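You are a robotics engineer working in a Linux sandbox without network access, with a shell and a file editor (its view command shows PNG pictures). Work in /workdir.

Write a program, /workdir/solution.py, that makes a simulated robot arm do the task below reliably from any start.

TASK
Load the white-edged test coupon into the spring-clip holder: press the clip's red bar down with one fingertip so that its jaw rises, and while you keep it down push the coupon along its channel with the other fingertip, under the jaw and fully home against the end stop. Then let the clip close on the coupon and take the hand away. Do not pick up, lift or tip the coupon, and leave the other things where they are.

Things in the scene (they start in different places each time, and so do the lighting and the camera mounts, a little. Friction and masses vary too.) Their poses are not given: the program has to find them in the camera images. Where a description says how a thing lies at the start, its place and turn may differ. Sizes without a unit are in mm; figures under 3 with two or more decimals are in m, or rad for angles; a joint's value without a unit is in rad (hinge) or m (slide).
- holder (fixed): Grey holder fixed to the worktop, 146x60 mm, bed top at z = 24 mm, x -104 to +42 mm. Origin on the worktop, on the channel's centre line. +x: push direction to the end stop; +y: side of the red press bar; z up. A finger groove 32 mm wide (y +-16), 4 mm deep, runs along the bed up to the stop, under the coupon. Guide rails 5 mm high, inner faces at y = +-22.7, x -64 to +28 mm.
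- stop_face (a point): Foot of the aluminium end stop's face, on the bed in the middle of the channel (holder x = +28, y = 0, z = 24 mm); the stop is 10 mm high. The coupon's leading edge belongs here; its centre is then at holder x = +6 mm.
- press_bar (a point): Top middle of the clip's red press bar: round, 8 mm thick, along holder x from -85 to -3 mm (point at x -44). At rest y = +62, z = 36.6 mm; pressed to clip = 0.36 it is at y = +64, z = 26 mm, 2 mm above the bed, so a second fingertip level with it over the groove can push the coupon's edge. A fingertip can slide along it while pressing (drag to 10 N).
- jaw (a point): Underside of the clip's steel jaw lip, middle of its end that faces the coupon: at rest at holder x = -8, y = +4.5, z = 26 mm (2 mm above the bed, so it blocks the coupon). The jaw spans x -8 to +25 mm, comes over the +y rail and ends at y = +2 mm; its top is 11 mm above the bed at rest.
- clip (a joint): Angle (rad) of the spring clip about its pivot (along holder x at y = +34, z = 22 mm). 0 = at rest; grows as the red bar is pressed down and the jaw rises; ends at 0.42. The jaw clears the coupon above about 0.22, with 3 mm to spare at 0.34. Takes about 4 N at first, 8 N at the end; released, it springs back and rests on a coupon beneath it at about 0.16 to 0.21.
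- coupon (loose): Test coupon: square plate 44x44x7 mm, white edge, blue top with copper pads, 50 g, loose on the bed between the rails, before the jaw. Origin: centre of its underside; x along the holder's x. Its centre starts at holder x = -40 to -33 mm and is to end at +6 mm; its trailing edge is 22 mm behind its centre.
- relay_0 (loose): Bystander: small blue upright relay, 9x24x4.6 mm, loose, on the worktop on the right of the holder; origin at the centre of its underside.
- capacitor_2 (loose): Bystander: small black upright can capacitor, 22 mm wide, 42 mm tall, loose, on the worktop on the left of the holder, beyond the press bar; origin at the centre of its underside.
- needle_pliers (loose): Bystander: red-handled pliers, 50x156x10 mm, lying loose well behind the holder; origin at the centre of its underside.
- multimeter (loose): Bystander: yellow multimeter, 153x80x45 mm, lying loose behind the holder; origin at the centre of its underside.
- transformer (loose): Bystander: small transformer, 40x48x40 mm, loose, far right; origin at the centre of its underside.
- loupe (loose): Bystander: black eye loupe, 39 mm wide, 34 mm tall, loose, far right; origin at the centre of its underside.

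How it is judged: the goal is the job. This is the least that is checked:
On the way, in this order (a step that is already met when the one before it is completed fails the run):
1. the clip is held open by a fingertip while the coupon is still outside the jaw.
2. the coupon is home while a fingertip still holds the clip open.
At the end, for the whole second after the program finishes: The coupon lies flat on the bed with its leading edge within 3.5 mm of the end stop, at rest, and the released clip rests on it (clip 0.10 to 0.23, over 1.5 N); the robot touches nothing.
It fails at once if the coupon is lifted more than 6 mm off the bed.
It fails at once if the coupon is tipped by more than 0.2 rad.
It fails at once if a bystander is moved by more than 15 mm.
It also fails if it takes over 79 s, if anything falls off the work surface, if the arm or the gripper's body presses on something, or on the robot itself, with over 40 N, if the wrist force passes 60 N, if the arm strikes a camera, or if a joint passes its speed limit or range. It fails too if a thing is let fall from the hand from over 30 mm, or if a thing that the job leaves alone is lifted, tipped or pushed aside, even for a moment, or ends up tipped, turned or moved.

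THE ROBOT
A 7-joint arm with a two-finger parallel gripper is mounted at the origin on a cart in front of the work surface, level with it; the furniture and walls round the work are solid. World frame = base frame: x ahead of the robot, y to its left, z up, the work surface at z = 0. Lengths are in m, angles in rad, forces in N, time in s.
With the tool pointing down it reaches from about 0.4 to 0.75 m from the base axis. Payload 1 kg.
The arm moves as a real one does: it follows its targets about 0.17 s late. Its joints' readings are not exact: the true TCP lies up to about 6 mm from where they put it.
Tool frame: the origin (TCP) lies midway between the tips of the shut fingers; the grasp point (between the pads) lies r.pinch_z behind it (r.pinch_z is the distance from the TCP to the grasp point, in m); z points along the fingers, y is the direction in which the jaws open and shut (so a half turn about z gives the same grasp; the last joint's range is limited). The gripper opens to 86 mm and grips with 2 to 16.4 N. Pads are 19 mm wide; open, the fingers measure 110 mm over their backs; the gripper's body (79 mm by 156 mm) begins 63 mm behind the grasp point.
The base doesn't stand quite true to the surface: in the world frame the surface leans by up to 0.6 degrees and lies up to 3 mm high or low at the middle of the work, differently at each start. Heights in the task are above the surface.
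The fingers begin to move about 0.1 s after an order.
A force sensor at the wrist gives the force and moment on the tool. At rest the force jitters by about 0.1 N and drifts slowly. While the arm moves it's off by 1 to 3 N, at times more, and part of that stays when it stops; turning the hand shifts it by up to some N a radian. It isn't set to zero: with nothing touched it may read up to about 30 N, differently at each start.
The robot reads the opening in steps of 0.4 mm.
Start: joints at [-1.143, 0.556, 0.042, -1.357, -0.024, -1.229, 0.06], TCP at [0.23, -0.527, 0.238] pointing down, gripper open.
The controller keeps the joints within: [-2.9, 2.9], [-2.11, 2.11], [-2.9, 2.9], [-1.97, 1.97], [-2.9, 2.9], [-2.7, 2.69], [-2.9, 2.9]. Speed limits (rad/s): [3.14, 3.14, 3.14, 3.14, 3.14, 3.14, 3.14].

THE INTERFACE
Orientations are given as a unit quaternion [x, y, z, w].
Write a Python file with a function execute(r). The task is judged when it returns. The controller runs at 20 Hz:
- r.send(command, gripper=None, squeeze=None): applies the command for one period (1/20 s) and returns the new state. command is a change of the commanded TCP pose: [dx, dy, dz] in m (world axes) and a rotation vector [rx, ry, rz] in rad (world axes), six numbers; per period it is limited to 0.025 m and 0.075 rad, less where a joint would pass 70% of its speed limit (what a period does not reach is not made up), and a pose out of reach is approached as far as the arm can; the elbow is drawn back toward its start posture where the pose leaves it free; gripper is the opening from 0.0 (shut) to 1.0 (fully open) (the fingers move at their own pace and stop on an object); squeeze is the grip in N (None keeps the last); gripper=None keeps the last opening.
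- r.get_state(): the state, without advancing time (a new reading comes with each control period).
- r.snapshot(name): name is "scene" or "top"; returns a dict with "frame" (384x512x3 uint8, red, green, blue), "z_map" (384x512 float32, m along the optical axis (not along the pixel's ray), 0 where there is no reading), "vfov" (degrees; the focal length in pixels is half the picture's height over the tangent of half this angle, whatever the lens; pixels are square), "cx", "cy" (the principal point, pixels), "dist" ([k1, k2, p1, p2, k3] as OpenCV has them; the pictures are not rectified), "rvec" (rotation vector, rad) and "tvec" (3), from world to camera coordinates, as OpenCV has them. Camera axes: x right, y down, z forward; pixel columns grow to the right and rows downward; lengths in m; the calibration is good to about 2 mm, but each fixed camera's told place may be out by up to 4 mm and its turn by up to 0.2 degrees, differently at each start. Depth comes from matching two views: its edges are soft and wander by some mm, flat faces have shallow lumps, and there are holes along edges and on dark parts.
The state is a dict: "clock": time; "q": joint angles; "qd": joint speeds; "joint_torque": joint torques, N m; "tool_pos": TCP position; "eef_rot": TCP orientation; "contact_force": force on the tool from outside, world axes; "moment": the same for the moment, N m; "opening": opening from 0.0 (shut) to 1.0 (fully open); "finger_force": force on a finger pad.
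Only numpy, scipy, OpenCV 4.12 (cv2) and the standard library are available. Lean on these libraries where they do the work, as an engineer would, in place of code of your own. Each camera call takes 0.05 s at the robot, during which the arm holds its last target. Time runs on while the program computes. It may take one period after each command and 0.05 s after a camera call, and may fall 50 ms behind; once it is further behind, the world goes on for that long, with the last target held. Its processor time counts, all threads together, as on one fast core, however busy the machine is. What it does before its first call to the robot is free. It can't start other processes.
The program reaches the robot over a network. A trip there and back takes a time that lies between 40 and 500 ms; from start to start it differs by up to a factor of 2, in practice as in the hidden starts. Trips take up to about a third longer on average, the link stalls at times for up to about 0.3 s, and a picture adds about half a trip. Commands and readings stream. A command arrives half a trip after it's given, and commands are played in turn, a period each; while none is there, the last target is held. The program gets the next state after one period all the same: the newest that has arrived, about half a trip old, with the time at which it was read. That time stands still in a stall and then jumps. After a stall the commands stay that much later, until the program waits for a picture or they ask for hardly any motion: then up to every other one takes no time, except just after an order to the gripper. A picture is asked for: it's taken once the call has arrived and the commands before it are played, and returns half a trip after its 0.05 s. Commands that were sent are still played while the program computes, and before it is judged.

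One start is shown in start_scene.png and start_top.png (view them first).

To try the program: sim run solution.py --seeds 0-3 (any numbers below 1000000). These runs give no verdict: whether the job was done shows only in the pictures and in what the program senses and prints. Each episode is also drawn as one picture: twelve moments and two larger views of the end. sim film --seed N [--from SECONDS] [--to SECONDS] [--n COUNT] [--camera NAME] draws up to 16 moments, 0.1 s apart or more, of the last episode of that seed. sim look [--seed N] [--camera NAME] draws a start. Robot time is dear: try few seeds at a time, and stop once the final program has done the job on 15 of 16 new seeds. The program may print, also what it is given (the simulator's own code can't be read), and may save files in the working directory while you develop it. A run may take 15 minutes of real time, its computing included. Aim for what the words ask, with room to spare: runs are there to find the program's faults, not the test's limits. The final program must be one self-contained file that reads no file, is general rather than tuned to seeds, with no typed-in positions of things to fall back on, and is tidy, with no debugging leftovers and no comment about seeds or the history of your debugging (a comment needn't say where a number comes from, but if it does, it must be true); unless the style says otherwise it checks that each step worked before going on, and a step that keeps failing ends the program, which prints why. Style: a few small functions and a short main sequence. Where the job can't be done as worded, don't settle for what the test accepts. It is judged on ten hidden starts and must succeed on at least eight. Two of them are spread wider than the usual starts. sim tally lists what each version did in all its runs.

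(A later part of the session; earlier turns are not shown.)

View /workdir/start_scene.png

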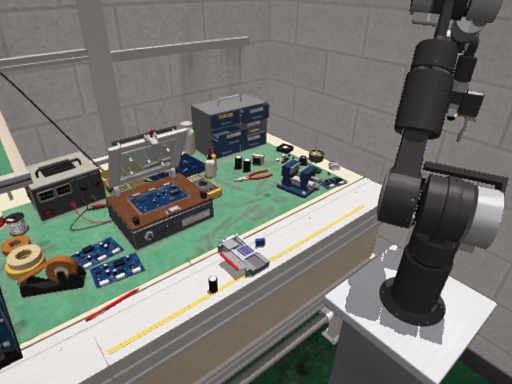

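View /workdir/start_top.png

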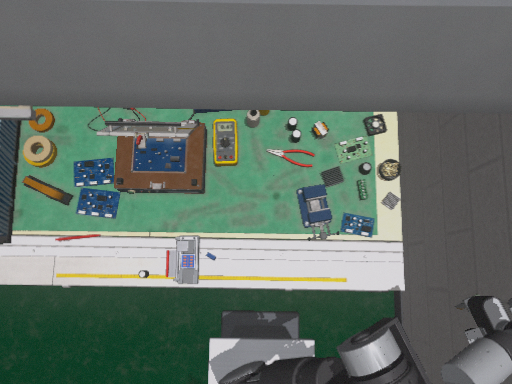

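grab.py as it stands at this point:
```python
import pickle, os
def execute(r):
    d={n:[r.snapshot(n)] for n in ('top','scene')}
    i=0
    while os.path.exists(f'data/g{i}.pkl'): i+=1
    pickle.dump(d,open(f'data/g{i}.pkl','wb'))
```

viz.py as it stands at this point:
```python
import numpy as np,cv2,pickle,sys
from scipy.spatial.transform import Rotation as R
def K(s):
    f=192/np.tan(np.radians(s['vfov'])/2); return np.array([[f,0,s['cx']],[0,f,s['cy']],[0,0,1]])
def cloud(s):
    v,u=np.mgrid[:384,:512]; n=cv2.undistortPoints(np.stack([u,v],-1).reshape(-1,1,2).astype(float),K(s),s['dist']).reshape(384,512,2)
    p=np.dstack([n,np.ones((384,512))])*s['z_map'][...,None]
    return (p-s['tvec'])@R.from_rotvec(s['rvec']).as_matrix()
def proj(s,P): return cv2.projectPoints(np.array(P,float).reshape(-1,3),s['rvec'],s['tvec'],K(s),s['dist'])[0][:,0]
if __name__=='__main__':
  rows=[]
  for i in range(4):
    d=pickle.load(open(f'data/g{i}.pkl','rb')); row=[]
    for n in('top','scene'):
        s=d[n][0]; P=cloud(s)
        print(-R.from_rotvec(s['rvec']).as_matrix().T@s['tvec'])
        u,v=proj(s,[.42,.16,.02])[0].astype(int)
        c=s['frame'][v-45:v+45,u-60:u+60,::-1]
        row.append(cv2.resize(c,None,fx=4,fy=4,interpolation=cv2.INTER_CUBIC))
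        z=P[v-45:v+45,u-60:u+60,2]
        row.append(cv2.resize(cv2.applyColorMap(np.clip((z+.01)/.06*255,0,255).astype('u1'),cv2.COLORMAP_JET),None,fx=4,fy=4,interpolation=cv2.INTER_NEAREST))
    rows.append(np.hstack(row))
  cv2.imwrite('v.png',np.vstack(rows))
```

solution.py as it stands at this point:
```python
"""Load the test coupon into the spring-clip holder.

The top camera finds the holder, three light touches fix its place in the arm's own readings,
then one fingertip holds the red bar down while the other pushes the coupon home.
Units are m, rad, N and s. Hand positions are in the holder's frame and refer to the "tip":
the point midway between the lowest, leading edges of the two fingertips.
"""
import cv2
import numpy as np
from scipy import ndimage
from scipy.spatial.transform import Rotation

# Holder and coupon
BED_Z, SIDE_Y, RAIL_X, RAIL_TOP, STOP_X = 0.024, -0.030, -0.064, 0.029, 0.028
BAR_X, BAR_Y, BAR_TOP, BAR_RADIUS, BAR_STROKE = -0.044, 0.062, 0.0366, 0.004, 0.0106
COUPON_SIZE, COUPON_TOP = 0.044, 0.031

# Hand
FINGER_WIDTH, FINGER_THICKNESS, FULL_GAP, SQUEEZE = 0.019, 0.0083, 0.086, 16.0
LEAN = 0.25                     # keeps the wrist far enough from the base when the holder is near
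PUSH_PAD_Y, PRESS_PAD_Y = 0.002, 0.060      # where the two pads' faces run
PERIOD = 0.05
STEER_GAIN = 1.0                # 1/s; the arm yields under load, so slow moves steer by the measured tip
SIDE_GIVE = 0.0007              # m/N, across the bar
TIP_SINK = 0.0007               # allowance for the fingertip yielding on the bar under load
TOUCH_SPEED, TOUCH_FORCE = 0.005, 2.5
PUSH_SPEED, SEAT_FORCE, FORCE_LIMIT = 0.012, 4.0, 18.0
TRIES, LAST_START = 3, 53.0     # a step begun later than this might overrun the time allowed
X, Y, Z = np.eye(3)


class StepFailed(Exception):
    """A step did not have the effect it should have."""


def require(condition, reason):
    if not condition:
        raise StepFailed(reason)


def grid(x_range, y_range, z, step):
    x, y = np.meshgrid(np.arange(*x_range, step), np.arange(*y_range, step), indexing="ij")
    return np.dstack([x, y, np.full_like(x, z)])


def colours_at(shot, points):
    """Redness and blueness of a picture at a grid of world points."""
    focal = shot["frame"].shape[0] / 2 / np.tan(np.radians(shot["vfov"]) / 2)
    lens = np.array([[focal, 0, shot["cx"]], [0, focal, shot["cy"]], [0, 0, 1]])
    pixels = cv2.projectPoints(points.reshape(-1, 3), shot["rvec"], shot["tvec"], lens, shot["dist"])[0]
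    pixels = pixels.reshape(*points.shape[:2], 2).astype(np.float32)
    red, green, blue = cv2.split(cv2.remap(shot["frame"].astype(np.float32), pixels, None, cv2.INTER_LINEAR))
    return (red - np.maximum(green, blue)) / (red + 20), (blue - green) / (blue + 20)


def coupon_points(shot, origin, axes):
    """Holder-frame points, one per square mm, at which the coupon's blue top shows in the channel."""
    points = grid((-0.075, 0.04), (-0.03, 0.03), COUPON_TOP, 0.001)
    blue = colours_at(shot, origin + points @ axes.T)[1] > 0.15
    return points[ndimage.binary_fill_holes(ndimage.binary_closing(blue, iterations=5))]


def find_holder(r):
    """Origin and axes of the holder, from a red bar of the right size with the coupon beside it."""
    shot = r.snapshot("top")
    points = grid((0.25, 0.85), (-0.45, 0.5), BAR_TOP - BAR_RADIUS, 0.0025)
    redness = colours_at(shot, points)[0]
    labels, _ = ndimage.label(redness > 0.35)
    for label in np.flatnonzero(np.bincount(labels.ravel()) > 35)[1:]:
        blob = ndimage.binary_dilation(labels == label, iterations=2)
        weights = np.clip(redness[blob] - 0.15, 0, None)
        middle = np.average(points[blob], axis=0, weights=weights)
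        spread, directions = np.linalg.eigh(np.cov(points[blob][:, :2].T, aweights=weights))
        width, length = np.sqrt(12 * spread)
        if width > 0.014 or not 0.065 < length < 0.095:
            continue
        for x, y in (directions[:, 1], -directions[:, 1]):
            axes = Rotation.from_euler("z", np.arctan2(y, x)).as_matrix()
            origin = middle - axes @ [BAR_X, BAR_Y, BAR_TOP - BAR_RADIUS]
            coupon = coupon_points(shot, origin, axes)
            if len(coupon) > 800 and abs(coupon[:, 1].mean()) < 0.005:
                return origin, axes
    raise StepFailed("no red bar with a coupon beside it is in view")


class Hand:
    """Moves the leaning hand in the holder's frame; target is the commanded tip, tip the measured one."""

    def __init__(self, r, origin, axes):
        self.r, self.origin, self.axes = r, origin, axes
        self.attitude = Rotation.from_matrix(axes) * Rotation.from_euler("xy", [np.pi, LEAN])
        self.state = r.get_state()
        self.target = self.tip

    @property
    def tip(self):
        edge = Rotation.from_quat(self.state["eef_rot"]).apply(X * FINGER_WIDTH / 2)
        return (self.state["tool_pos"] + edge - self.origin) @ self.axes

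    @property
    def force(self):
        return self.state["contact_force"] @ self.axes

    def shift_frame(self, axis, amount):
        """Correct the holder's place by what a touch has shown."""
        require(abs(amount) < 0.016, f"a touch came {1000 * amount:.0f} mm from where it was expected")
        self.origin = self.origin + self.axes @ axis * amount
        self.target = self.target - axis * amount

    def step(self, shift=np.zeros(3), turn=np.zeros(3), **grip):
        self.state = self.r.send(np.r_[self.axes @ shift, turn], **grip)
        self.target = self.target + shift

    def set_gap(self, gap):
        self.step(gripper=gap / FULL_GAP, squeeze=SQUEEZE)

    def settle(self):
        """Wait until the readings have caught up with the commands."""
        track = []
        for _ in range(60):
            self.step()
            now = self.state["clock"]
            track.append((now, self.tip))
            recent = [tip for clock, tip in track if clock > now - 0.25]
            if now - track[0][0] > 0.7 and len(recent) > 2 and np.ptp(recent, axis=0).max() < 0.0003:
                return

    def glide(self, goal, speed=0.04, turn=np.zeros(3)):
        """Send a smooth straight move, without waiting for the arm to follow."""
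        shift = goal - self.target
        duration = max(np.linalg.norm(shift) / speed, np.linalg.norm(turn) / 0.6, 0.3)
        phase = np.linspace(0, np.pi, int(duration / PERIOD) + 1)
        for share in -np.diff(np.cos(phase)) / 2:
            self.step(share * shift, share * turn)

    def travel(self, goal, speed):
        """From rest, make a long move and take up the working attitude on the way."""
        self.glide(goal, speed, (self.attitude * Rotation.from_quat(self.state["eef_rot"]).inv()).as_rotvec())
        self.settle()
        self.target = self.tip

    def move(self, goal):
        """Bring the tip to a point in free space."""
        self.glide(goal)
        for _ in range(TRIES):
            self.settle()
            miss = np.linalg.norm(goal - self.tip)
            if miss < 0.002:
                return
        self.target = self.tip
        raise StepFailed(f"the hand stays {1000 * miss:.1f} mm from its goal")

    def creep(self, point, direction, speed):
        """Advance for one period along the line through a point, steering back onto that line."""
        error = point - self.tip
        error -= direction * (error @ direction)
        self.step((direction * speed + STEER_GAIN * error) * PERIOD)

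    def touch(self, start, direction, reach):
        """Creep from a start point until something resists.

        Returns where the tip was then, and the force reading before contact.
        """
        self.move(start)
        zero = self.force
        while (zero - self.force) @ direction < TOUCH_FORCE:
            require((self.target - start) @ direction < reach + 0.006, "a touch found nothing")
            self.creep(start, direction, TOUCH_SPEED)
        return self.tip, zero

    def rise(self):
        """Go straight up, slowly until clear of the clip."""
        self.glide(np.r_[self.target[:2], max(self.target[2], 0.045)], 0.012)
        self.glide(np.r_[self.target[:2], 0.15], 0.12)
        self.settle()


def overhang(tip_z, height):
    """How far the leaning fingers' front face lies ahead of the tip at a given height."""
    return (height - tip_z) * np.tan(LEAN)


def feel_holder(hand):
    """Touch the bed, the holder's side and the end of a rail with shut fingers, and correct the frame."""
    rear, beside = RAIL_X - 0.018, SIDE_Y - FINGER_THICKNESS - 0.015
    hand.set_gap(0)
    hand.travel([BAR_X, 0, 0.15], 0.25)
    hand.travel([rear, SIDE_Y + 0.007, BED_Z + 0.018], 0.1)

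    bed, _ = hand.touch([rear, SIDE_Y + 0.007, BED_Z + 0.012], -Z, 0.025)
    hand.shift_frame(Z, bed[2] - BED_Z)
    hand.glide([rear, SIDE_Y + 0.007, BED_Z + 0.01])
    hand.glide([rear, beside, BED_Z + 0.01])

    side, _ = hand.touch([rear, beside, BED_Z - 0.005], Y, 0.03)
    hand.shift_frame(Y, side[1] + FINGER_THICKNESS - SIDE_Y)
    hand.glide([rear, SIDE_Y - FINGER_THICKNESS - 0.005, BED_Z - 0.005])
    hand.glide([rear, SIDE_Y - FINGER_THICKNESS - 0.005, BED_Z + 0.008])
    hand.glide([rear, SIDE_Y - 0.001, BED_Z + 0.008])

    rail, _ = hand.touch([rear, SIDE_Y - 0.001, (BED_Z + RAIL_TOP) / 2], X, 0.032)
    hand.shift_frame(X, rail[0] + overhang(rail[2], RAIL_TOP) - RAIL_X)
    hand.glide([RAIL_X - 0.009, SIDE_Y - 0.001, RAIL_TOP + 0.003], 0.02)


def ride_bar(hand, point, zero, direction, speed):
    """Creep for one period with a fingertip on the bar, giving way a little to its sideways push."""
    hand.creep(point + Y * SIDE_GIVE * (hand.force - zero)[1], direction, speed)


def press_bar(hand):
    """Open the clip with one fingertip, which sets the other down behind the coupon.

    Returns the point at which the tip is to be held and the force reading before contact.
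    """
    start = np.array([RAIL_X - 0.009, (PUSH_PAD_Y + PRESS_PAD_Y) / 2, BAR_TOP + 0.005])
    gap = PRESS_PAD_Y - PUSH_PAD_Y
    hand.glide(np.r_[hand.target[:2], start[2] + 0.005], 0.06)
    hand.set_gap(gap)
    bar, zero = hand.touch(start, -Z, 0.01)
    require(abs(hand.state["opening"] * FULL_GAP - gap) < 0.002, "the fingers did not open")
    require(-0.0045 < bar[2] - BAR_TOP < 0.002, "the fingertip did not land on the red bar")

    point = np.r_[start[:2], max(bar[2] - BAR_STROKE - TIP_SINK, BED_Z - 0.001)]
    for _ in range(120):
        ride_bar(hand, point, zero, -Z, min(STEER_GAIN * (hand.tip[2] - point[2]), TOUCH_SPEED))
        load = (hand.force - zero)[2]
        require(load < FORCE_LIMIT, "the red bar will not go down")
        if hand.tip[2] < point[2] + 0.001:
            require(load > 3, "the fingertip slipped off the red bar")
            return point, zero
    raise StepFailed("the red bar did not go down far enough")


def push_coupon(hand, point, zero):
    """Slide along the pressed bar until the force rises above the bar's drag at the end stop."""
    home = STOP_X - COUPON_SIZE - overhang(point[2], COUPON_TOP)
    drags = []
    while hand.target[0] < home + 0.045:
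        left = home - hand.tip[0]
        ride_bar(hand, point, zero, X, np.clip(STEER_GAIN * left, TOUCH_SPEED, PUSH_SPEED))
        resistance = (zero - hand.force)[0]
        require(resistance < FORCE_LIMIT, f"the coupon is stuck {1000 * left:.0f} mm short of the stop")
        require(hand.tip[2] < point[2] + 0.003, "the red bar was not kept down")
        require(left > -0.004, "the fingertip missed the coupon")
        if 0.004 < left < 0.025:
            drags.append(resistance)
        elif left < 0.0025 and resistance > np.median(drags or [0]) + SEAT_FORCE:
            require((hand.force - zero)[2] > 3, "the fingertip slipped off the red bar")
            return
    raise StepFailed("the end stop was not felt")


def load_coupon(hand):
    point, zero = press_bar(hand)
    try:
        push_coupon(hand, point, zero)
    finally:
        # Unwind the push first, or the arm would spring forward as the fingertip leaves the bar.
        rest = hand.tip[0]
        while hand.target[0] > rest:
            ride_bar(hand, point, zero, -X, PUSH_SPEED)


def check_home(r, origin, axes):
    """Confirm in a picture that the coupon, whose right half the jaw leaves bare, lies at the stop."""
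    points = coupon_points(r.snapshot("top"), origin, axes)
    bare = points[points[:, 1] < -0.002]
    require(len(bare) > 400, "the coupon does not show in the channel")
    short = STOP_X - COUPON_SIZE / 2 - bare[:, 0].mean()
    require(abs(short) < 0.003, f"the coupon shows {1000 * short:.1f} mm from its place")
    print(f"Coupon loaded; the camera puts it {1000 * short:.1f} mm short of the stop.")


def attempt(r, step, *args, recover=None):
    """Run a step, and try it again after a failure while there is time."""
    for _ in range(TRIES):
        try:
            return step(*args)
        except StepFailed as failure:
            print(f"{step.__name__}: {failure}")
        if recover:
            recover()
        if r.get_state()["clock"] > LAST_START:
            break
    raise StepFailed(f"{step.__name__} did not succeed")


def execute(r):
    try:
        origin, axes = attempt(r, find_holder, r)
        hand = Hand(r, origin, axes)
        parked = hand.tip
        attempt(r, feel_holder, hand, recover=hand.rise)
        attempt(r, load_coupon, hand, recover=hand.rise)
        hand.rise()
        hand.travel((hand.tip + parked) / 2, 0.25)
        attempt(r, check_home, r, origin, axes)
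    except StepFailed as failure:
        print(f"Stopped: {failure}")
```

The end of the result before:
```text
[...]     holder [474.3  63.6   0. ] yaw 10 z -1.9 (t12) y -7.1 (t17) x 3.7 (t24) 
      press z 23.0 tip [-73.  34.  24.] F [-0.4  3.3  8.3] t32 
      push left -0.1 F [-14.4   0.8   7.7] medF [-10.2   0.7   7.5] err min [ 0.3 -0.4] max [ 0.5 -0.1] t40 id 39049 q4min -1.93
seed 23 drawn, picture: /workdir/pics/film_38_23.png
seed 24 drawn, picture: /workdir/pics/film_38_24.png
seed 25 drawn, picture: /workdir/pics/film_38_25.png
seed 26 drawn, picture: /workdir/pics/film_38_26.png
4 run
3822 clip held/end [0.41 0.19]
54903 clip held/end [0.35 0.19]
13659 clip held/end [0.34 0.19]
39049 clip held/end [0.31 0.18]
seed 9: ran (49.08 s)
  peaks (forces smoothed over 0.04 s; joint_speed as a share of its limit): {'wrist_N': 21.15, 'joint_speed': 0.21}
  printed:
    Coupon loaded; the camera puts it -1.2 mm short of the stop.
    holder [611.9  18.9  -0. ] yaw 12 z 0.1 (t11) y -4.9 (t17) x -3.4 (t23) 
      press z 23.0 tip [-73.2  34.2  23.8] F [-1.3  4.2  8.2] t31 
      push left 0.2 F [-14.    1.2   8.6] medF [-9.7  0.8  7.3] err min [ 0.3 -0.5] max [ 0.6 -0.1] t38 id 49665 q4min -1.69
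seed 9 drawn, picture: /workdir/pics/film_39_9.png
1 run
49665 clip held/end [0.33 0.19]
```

```bash
cd /workdir; python3 - <<'E'
s=open('solution.py').read()
def rep(a,b):
    global s
    assert s.count(a)==1,a
    s=s.replace(a,b)
rep('''    short = STOP_X - COUPON_SIZE / 2 - bare[:, 0].mean()
    require(abs(short) < 0.003, f"the coupon shows {1000 * short:.1f} mm from its place")
    print(f"Coupon loaded; the camera puts it {1000 * short:.1f} mm short of the stop.")''','''    offset = bare[:, 0].mean() - (STOP_X - COUPON_SIZE / 2)
    require(abs(offset) < 0.0045, f"the coupon shows {1000 * offset:+.1f} mm from its place")
    print(f"Coupon loaded; the camera shows it {1000 * offset:+.1f} mm from its place.")''')
rep('"""Confirm in a picture that the coupon, whose right half the jaw leaves bare, lies at the stop."""','"""Confirm, to about a pixel and a half, that the coupon has stayed at the stop. Its right half shows."""')
rep("0.012, 4.0, 18.0","0.012, 4.0, 20.0")
rep("3, 53.0     # a step begun later than this might overrun the time allowed","3, 50.0     # a retry begun later than this would overrun the time allowed")
rep("def load_coupon(hand):\n",'def load_coupon(hand):\n    """Open the clip and push the coupon home; the fingertip is left on the bar."""\n')
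open('solution.py','w').write(s)
E
sim run solution.py --seeds 100-107 | grep -v drawn
```

```text
seed 100: ran (50.83 s)
  peaks (forces smoothed over 0.04 s; joint_speed as a share of its limit): {'wrist_N': 22.62, 'joint_speed': 0.23}
  printed:
    Coupon loaded; the camera shows it -0.7 mm from its place.
seed 101: ran (50.53 s)
  peaks (forces smoothed over 0.04 s; joint_speed as a share of its limit): {'wrist_N': 20.04, 'joint_speed': 0.24}
  printed:
    Coupon loaded; the camera shows it -0.0 mm from its place.
seed 102: ran (47.29 s)
  peaks (forces smoothed over 0.04 s; joint_speed as a share of its limit): {'wrist_N': 19.92, 'joint_speed': 0.21}
  printed:
    Coupon loaded; the camera shows it +1.3 mm from its place.
seed 103: ran (48.2 s)
  peaks (forces smoothed over 0.04 s; joint_speed as a share of its limit): {'wrist_N': 19.45, 'joint_speed': 0.24}
  printed:
    Coupon loaded; the camera shows it +0.2 mm from its place.
seed 104: ran (50.12 s)
  peaks (forces smoothed over 0.04 s; joint_speed as a share of its limit): {'wrist_N': 20.05, 'joint_speed': 0.22}
  printed:
    Coupon loaded; the camera shows it +0.5 mm from its place.
seed 105: ran (46.23 s)
  peaks (forces smoothed over 0.04 s; joint_speed as a share of its limit): {'wrist_N': 19.59, 'joint_speed': 0.24}
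  printed:
    Coupon loaded; the camera shows it -1.1 mm from its place.
seed 106: ran (50.93 s)
  peaks (forces smoothed over 0.04 s; joint_speed as a share of its limit): {'wrist_N': 21.18, 'joint_speed': 0.22}
  printed:
    Coupon loaded; the camera shows it +0.1 mm from its place.
seed 107: ran (49.38 s)
  peaks (forces smoothed over 0.04 s; joint_speed as a share of its limit): {'wrist_N': 20.81, 'joint_speed': 0.22}
  printed:
    Coupon loaded; the camera shows it +0.1 mm from its place.
8 run
```

```bash
cd /workdir; sim run solution.py --seeds 108-115 | grep -v drawn; ls pics | tail -30; python3 - <<'E'
import cv2,glob,numpy as np
o=[]
for s in range(100,116):
    f=glob.glob(f'/workdir/pics/film_*_{s}.png')
    if not f: print('none',s); continue
    im=cv2.imread(f[0]); o.append(cv2.resize(im[675+170:675+350,130:430],None,fx=1.6,fy=1.6,interpolation=cv2.INTER_CUBIC))
while len(o)%4: o.append(0*o[0])
cv2.imwrite('/workdir/e.png',np.vstack([np.hstack(o[i:i+4]) for i in range(0,len(o),4)]))
E
```

View /workdir/e.png

```text
seed 108: ran (48.9 s)
  peaks (forces smoothed over 0.04 s; joint_speed as a share of its limit): {'wrist_N': 20.42, 'joint_speed': 0.35}
  printed:
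    Coupon loaded; the camera shows it -0.3 mm from its place.
seed 109: ran (48.97 s)
  peaks (forces smoothed over 0.04 s; joint_speed as a share of its limit): {'wrist_N': 19.99, 'joint_speed': 0.21}
  printed:
    Coupon loaded; the camera shows it -0.0 mm from its place.
seed 110: ran (50.61 s)
  peaks (forces smoothed over 0.04 s; joint_speed as a share of its limit): {'wrist_N': 22.94, 'joint_speed': 0.22}
  printed:
    Coupon loaded; the camera shows it +1.8 mm from its place.
seed 111: ran (47.51 s)
  peaks (forces smoothed over 0.04 s; joint_speed as a share of its limit): {'wrist_N': 20.1, 'joint_speed': 0.22}
  printed:
    Coupon loaded; the camera shows it +1.2 mm from its place.
seed 112: ran (50.12 s)
  peaks (forces smoothed over 0.04 s; joint_speed as a share of its limit): {'wrist_N': 22.39, 'joint_speed': 0.25}
  printed:
    Coupon loaded; the camera shows it +0.5 mm from its place.
seed 113: ran (47.1 s)
  peaks (forces smoothed over 0.04 s; joint_speed as a share of its limit): {'wrist_N': 20.23, 'joint_speed': 0.23}
  printed:
    Coupon loaded; the camera shows it +0.1 mm from its place.
seed 114: ran (50.73 s)
  peaks (forces smoothed over 0.04 s; joint_speed as a share of its limit): {'wrist_N': 20.12, 'joint_speed': 0.22}
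  printed:
    Coupon loaded; the camera shows it +0.5 mm from its place.
seed 115: ran (50.78 s)
  peaks (forces smoothed over 0.04 s; joint_speed as a share of its limit): {'wrist_N': 20.0, 'joint_speed': 0.26}
  printed:
    Coupon loaded; the camera shows it +3.3 mm from its place.
8 run
film_30_10.png
film_30_11.png
film_30_9.png
film_34_20.png
film_34_21.png
film_34_22.png
film_34_23.png
film_38_23.png
film_38_24.png
film_38_25.png
film_38_26.png
film_39_9.png
film_47_100.png
film_47_101.png
film_47_102.png
film_47_103.png
film_47_104.png
film_47_105.png
film_47_106.png
film_47_107.png
film_55_108.png
film_55_109.png
film_55_110.png
film_55_111.png
film_55_112.png
film_55_113.png
film_55_114.png
film_55_115.png
film_5_1.png
look_2.png
```

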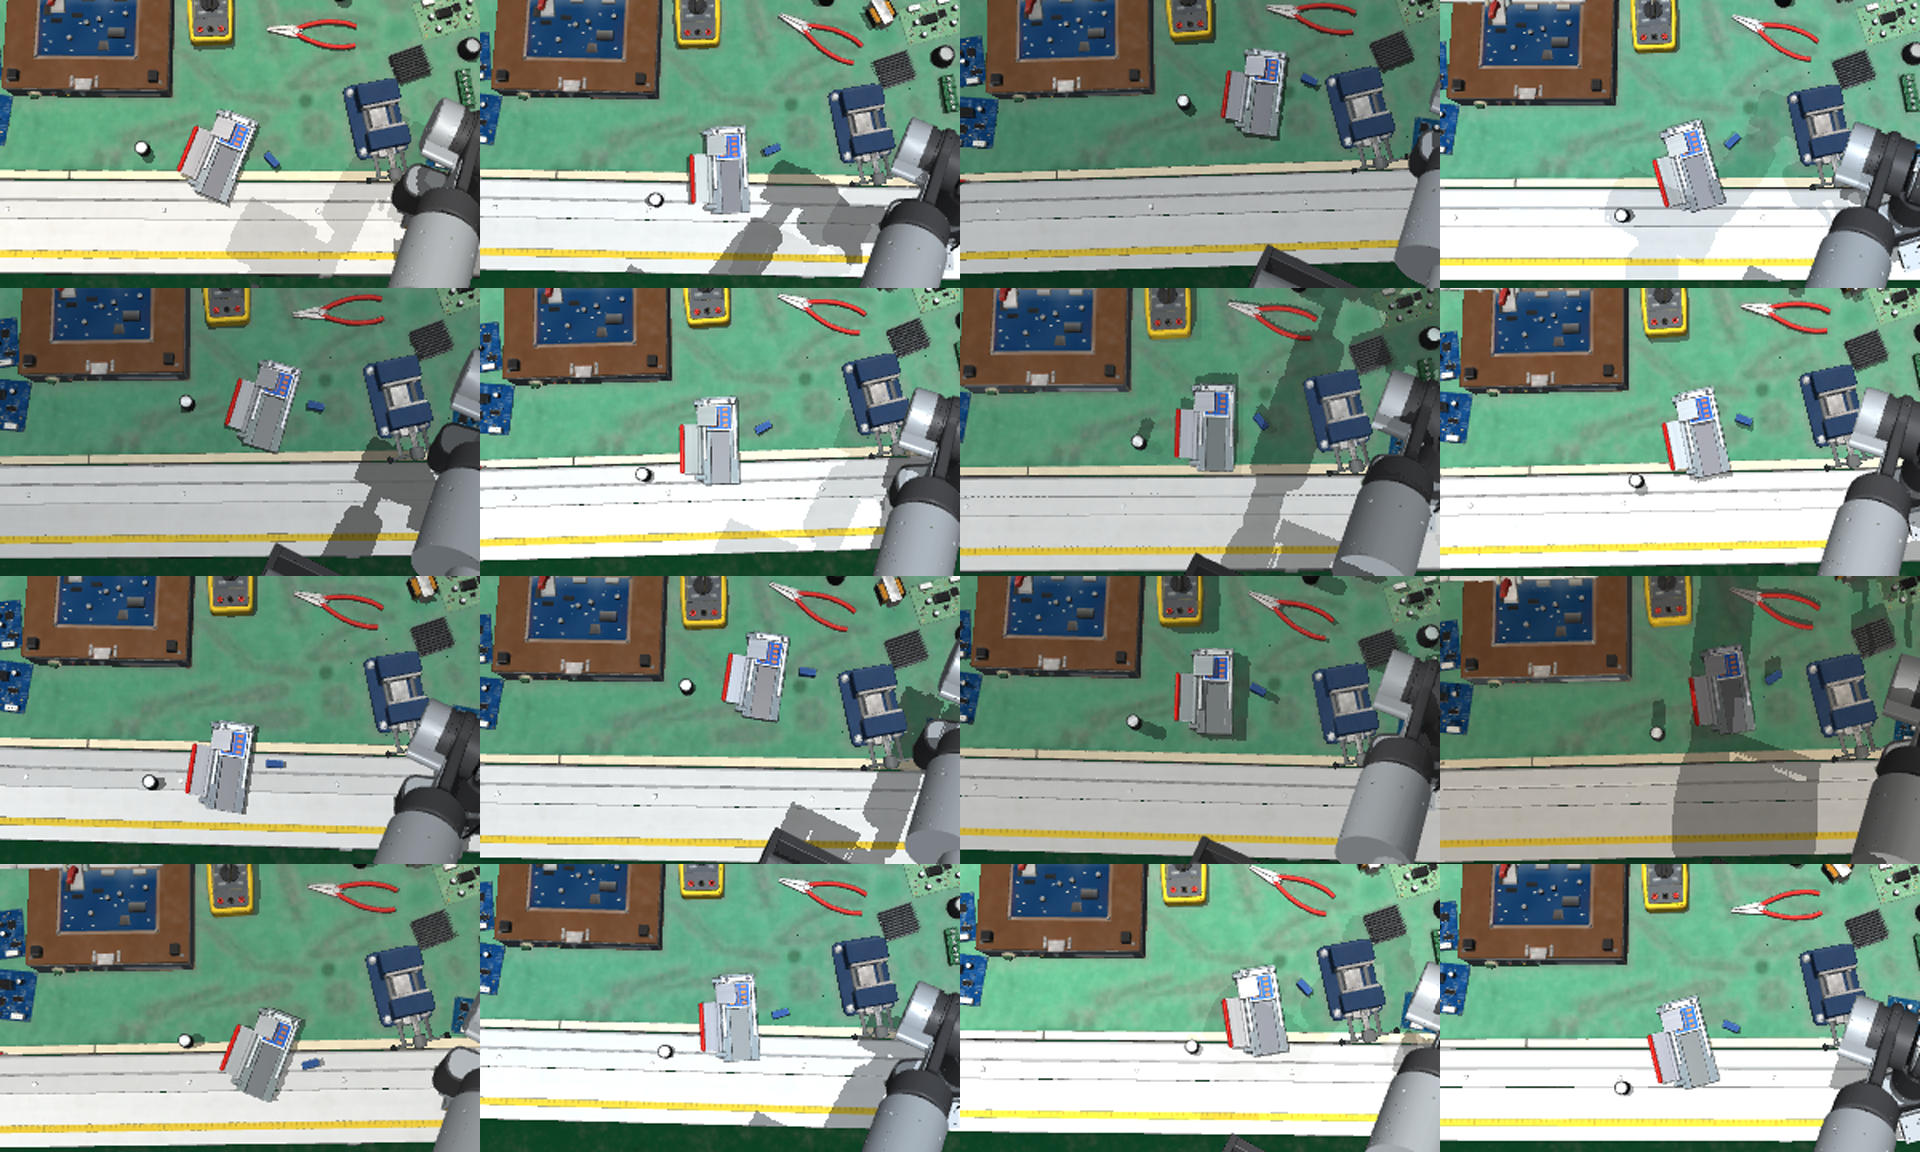

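```bash
cd /workdir; sim run grab.py --seeds 115 | grep ran; cat > chk.py <<'E'
import glob,pickle,numpy as np,solution as S,cv2
from viz import proj
shots=[(f,pickle.load(open(f,'rb'))['top'][0]) for f in glob.glob('data/g*.pkl')]+[(f,[p for n,p in pickle.load(open(f,'rb'))[1] if n=='top'][0]) for f in glob.glob('data/run*.pkl')]
class Rb:
    def __init__(s,p): s.p=p
    def snapshot(s,n): return s.p
for gain in (1,.4,1.4,(1.15,1,.85),(.85,1,1.15)):
    o=[];fail=0
    for f,s in shots:
        s2=dict(s,frame=np.clip(s['frame']*np.array(gain),0,255).astype('u1'))
        try: O,A=S.find_holder(Rb(s2))
        except S.StepFailed: fail+=1; continue
        O0,A0=S.find_holder(Rb(s)); c=S.coupon_points(s2,O,A); o.append([len(c),*(c.mean(0)[:2]*1e3),np.linalg.norm(O-O0)*1e3])
        if gain==1 and ('g20' in f or '54903' in f): print(f,np.round(o[-1],1))
    print(gain,'fail',fail,'of',len(shots),np.min(o,0).round(1),np.max(o,0).round(1))
import time; t=time.process_time(); S.find_holder(Rb(shots[0][1])); print(time.process_time()-t)
ims=[]
for s in (dict(shots)['data/g20.pkl'],[p for n,p in pickle.load(open('data/run_54903.pkl','rb'))[1] if n=='top'][0],[p for n,p in pickle.load(open('data/run_54903.pkl','rb'))[1] if n=='top'][1]):
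    if len(ims)<2: O,A=S.find_holder(Rb(s))
    u,v=proj(s,O+A@[-.03,.02,.03])[0].astype(int); im=cv2.resize(s['frame'][v-30:v+30,u-25:u+25,::-1],None,fx=12,fy=12,interpolation=0)
    for p in proj(s,O+S.coupon_points(s,O,A)@A.T): cv2.circle(im,tuple(((p-[u-25,v-30]+.5)*12).astype(int).tolist()),0,(0,255,0))
    ims.append(im)
cv2.imwrite('e.png',np.hstack(ims))
E
python3 chk.py
```

View /workdir/e.png

```text
seed 115: ran (2.12 s)
data/g20.pkl [ 1.493e+03 -3.680e+01 -2.000e-01  0.000e+00]
data/run_54903.pkl [ 1.504e+03 -3.320e+01  7.000e-01  0.000e+00]
1 fail 0 of 36 [ 1.438e+03 -4.120e+01 -7.000e-01  0.000e+00] [ 1.577e+03 -3.240e+01  7.000e-01  0.000e+00]
0.4 fail 0 of 36 [ 1.386e+03 -4.130e+01 -7.000e-01  0.000e+00] [ 1.534e+03 -3.230e+01  8.000e-01  3.000e-01]
1.4 fail 0 of 36 [ 1.027e+03 -4.160e+01 -9.000e-01  0.000e+00] [ 1.465e+03 -3.230e+01  1.000e+00  1.200e+00]
(1.15, 1, 0.85) fail 3 of 36 [917.  -40.7  -2.    0. ] [ 1.35e+03 -3.11e+01  9.00e-01  1.00e+00]
(0.85, 1, 1.15) fail 0 of 36 [ 1.745e+03 -3.970e+01 -2.500e+00  1.000e-01] [ 4.98e+03 -1.85e+01  3.70e+00  2.00e+00]
0.031054962000000685
```

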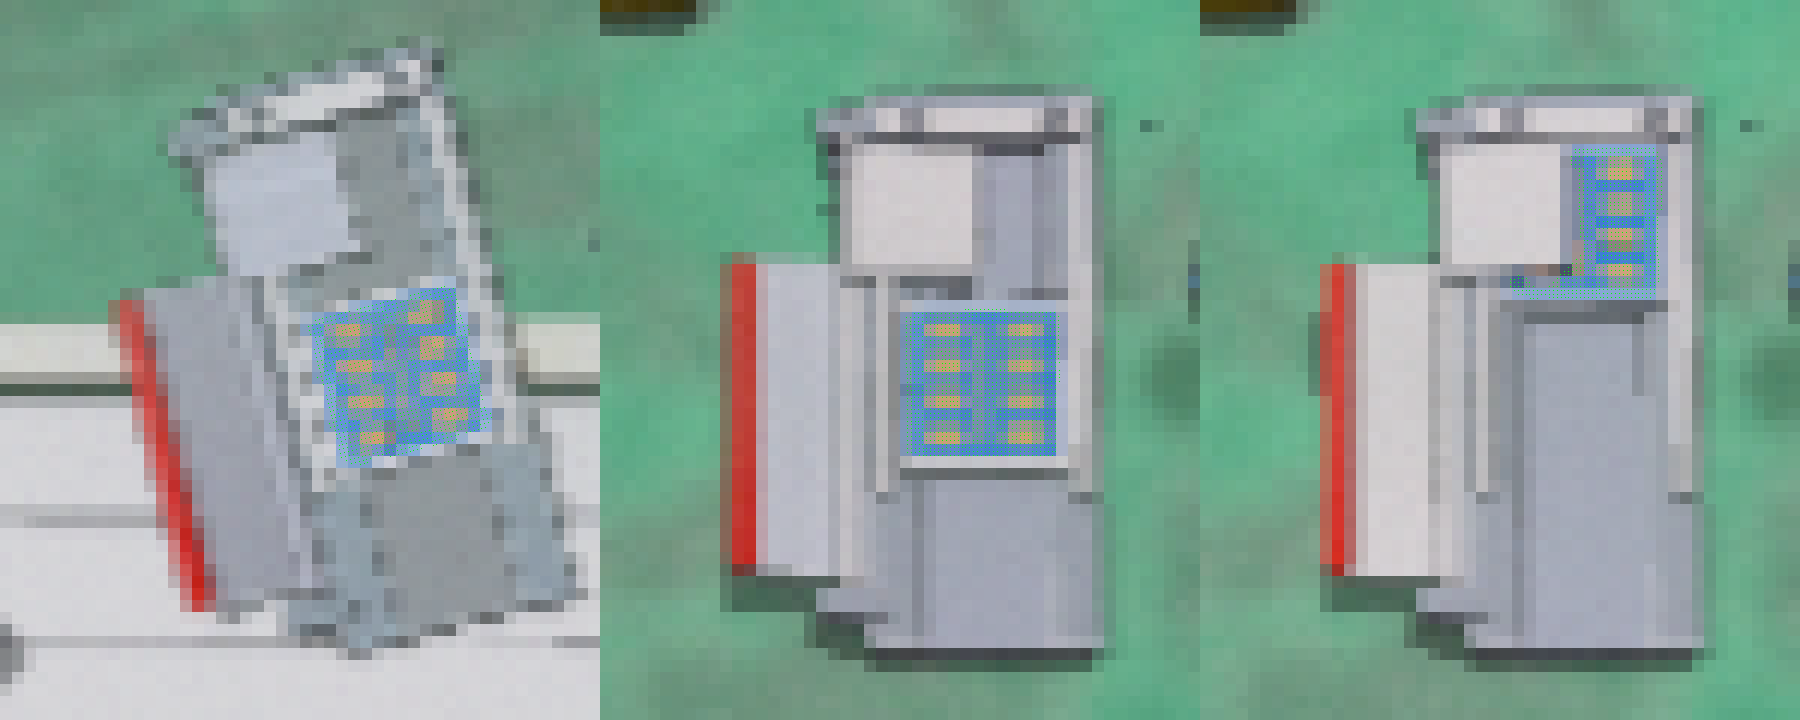

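```bash
cd /workdir; mkdir -p devtools; for f in *.py o.txt v.png e.png; do [ $f != solution.py ] && mv $f devtools/; done; sed -n 1,30p solution.py; sed -n '/^def overhang/,$p' solution.py; sim tally
```

```text
"""Load the test coupon into the spring-clip holder.

The top camera finds the holder, three light touches fix its place in the arm's own readings,
then one fingertip holds the red bar down while the other pushes the coupon home.
Units are m, rad, N and s. Hand positions are in the holder's frame and refer to the "tip":
the point midway between the lowest, leading edges of the two fingertips.
"""
import cv2
import numpy as np
from scipy import ndimage
from scipy.spatial.transform import Rotation

# Holder and coupon
BED_Z, SIDE_Y, RAIL_X, RAIL_TOP, STOP_X = 0.024, -0.030, -0.064, 0.029, 0.028
BAR_X, BAR_Y, BAR_TOP, BAR_RADIUS, BAR_STROKE = -0.044, 0.062, 0.0366, 0.004, 0.0106
COUPON_SIZE, COUPON_TOP = 0.044, 0.031

# Hand
FINGER_WIDTH, FINGER_THICKNESS, FULL_GAP, SQUEEZE = 0.019, 0.0083, 0.086, 16.0
LEAN = 0.25                     # keeps the wrist far enough from the base when the holder is near
PUSH_PAD_Y, PRESS_PAD_Y = 0.002, 0.060      # where the two pads' faces run
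PERIOD = 0.05
STEER_GAIN = 1.0                # 1/s; the arm yields under load, so slow moves steer by the measured tip
SIDE_GIVE = 0.0007              # m/N, across the bar
TIP_SINK = 0.0007               # allowance for the fingertip yielding on the bar under load
TOUCH_SPEED, TOUCH_FORCE = 0.005, 2.5
PUSH_SPEED, SEAT_FORCE, FORCE_LIMIT = 0.012, 4.0, 20.0
TRIES, LAST_START = 3, 50.0     # a retry begun later than this would overrun the time allowed
X, Y, Z = np.eye(3)

def overhang(tip_z, height):
    """How far the leaning fingers' front face lies ahead of the tip at a given height."""
    return (height - tip_z) * np.tan(LEAN)


def feel_holder(hand):
    """Touch the bed, the holder's side and the end of a rail with shut fingers, and correct the frame."""
    rear, beside = RAIL_X - 0.018, SIDE_Y - FINGER_THICKNESS - 0.015
    hand.set_gap(0)
    hand.travel([BAR_X, 0, 0.15], 0.25)
    hand.travel([rear, SIDE_Y + 0.007, BED_Z + 0.018], 0.1)

    bed, _ = hand.touch([rear, SIDE_Y + 0.007, BED_Z + 0.012], -Z, 0.025)
    hand.shift_frame(Z, bed[2] - BED_Z)
    hand.glide([rear, SIDE_Y + 0.007, BED_Z + 0.01])
    hand.glide([rear, beside, BED_Z + 0.01])

    side, _ = hand.touch([rear, beside, BED_Z - 0.005], Y, 0.03)
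    hand.shift_frame(Y, side[1] + FINGER_THICKNESS - SIDE_Y)
    hand.glide([rear, SIDE_Y - FINGER_THICKNESS - 0.005, BED_Z - 0.005])
    hand.glide([rear, SIDE_Y - FINGER_THICKNESS - 0.005, BED_Z + 0.008])
    hand.glide([rear, SIDE_Y - 0.001, BED_Z + 0.008])

    rail, _ = hand.touch([rear, SIDE_Y - 0.001, (BED_Z + RAIL_TOP) / 2], X, 0.032)
    hand.shift_frame(X, rail[0] + overhang(rail[2], RAIL_TOP) - RAIL_X)
    hand.glide([RAIL_X - 0.009, SIDE_Y - 0.001, RAIL_TOP + 0.003], 0.02)


def ride_bar(hand, point, zero, direction, speed):
    """Creep for one period with a fingertip on the bar, giving way a little to its sideways push."""
    hand.creep(point + Y * SIDE_GIVE * (hand.force - zero)[1], direction, speed)


def press_bar(hand):
    """Open the clip with one fingertip, which sets the other down behind the coupon.

    Returns the point at which the tip is to be held and the force reading before contact.
    """
    start = np.array([RAIL_X - 0.009, (PUSH_PAD_Y + PRESS_PAD_Y) / 2, BAR_TOP + 0.005])
    gap = PRESS_PAD_Y - PUSH_PAD_Y
    hand.glide(np.r_[hand.target[:2], start[2] + 0.005], 0.06)
    hand.set_gap(gap)
    bar, zero = hand.touch(start, -Z, 0.01)
    require(abs(hand.state["opening"] * FULL_GAP - gap) < 0.002, "the fingers did not open")
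    require(-0.0045 < bar[2] - BAR_TOP < 0.002, "the fingertip did not land on the red bar")

    point = np.r_[start[:2], max(bar[2] - BAR_STROKE - TIP_SINK, BED_Z - 0.001)]
    for _ in range(120):
        ride_bar(hand, point, zero, -Z, min(STEER_GAIN * (hand.tip[2] - point[2]), TOUCH_SPEED))
        load = (hand.force - zero)[2]
        require(load < FORCE_LIMIT, "the red bar will not go down")
        if hand.tip[2] < point[2] + 0.001:
            require(load > 3, "the fingertip slipped off the red bar")
            return point, zero
    raise StepFailed("the red bar did not go down far enough")


def push_coupon(hand, point, zero):
    """Slide along the pressed bar until the force rises above the bar's drag at the end stop."""
    home = STOP_X - COUPON_SIZE - overhang(point[2], COUPON_TOP)
    drags = []
    while hand.target[0] < home + 0.045:
        left = home - hand.tip[0]
        ride_bar(hand, point, zero, X, np.clip(STEER_GAIN * left, TOUCH_SPEED, PUSH_SPEED))
        resistance = (zero - hand.force)[0]
        require(resistance < FORCE_LIMIT, f"the coupon is stuck {1000 * left:.0f} mm short of the stop")
        require(hand.tip[2] < point[2] + 0.003, "the red bar was not kept down")
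        require(left > -0.004, "the fingertip missed the coupon")
        if 0.004 < left < 0.025:
            drags.append(resistance)
        elif left < 0.0025 and resistance > np.median(drags or [0]) + SEAT_FORCE:
            require((hand.force - zero)[2] > 3, "the fingertip slipped off the red bar")
            return
    raise StepFailed("the end stop was not felt")


def load_coupon(hand):
    """Open the clip and push the coupon home; the fingertip is left on the bar."""
    point, zero = press_bar(hand)
    try:
        push_coupon(hand, point, zero)
    finally:
        # Unwind the push first, or the arm would spring forward as the fingertip leaves the bar.
        rest = hand.tip[0]
        while hand.target[0] > rest:
            ride_bar(hand, point, zero, -X, PUSH_SPEED)


def check_home(r, origin, axes):
    """Confirm, to about a pixel and a half, that the coupon has stayed at the stop. Its right half shows."""
    points = coupon_points(r.snapshot("top"), origin, axes)
    bare = points[points[:, 1] < -0.002]
    require(len(bare) > 400, "the coupon does not show in the channel")
    offset = bare[:, 0].mean() - (STOP_X - COUPON_SIZE / 2)
    require(abs(offset) < 0.0045, f"the coupon shows {1000 * offset:+.1f} mm from its place")
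    print(f"Coupon loaded; the camera shows it {1000 * offset:+.1f} mm from its place.")


def attempt(r, step, *args, recover=None):
    """Run a step, and try it again after a failure while there is time."""
    for _ in range(TRIES):
        try:
            return step(*args)
        except StepFailed as failure:
            print(f"{step.__name__}: {failure}")
        if recover:
            recover()
        if r.get_state()["clock"] > LAST_START:
            break
    raise StepFailed(f"{step.__name__} did not succeed")


def execute(r):
    try:
        origin, axes = attempt(r, find_holder, r)
        hand = Hand(r, origin, axes)
        parked = hand.tip
        attempt(r, feel_holder, hand, recover=hand.rise)
        attempt(r, load_coupon, hand, recover=hand.rise)
        hand.rise()
        hand.travel((hand.tip + parked) / 2, 0.25)
        attempt(r, check_home, r, origin, axes)
    except StepFailed as failure:
        print(f"Stopped: {failure}")
version 1, grab.py: 4 runs, on seeds 0-3; peak wrist force 2 N, highest fall 0 mm, largest shift of a thing to be left alone 0 mm
version 2, t1.py: 1 runs, on seeds 1; peak wrist force 1 N, highest fall 0 mm, largest shift of a thing to be left alone 0 mm
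version 3, grab.py: 17 runs, on seeds 4-19,115; peak wrist force 2 N, highest fall 0 mm, largest shift of a thing to be left alone 0 mm
version 4, dev.py: 1 runs, on seeds 16; peak wrist force 15 N, highest fall 0 mm, largest shift of a thing to be left alone 0 mm
version 5, exp.py: 1 runs, on seeds 0; peak wrist force 14 N, highest fall 0 mm, largest shift of a thing to be left alone 0 mm
version 6, dev.py: 1 runs, on seeds 16; peak wrist force 22 N, highest fall 0 mm, largest shift of a thing to be left alone 0 mm
version 7, dev.py: 6 runs, on seeds 1-3,9-11; peak wrist force 24 N, highest fall 0 mm, largest shift of a thing to be left alone 0 mm
version 8, dev.py: 4 runs, on seeds 20-23; peak wrist force 22 N, highest fall 0 mm, largest shift of a thing to be left alone 0 mm
version 9, dev.py: 5 runs, on seeds 9,23-26; peak wrist force 23 N, highest fall 0 mm, largest shift of a thing to be left alone 0 mm
version 10, solution.py as it stands: 16 runs, on seeds 100-115; peak wrist force 23 N, highest fall 0 mm, largest shift of a thing to be left alone 0 mm
```

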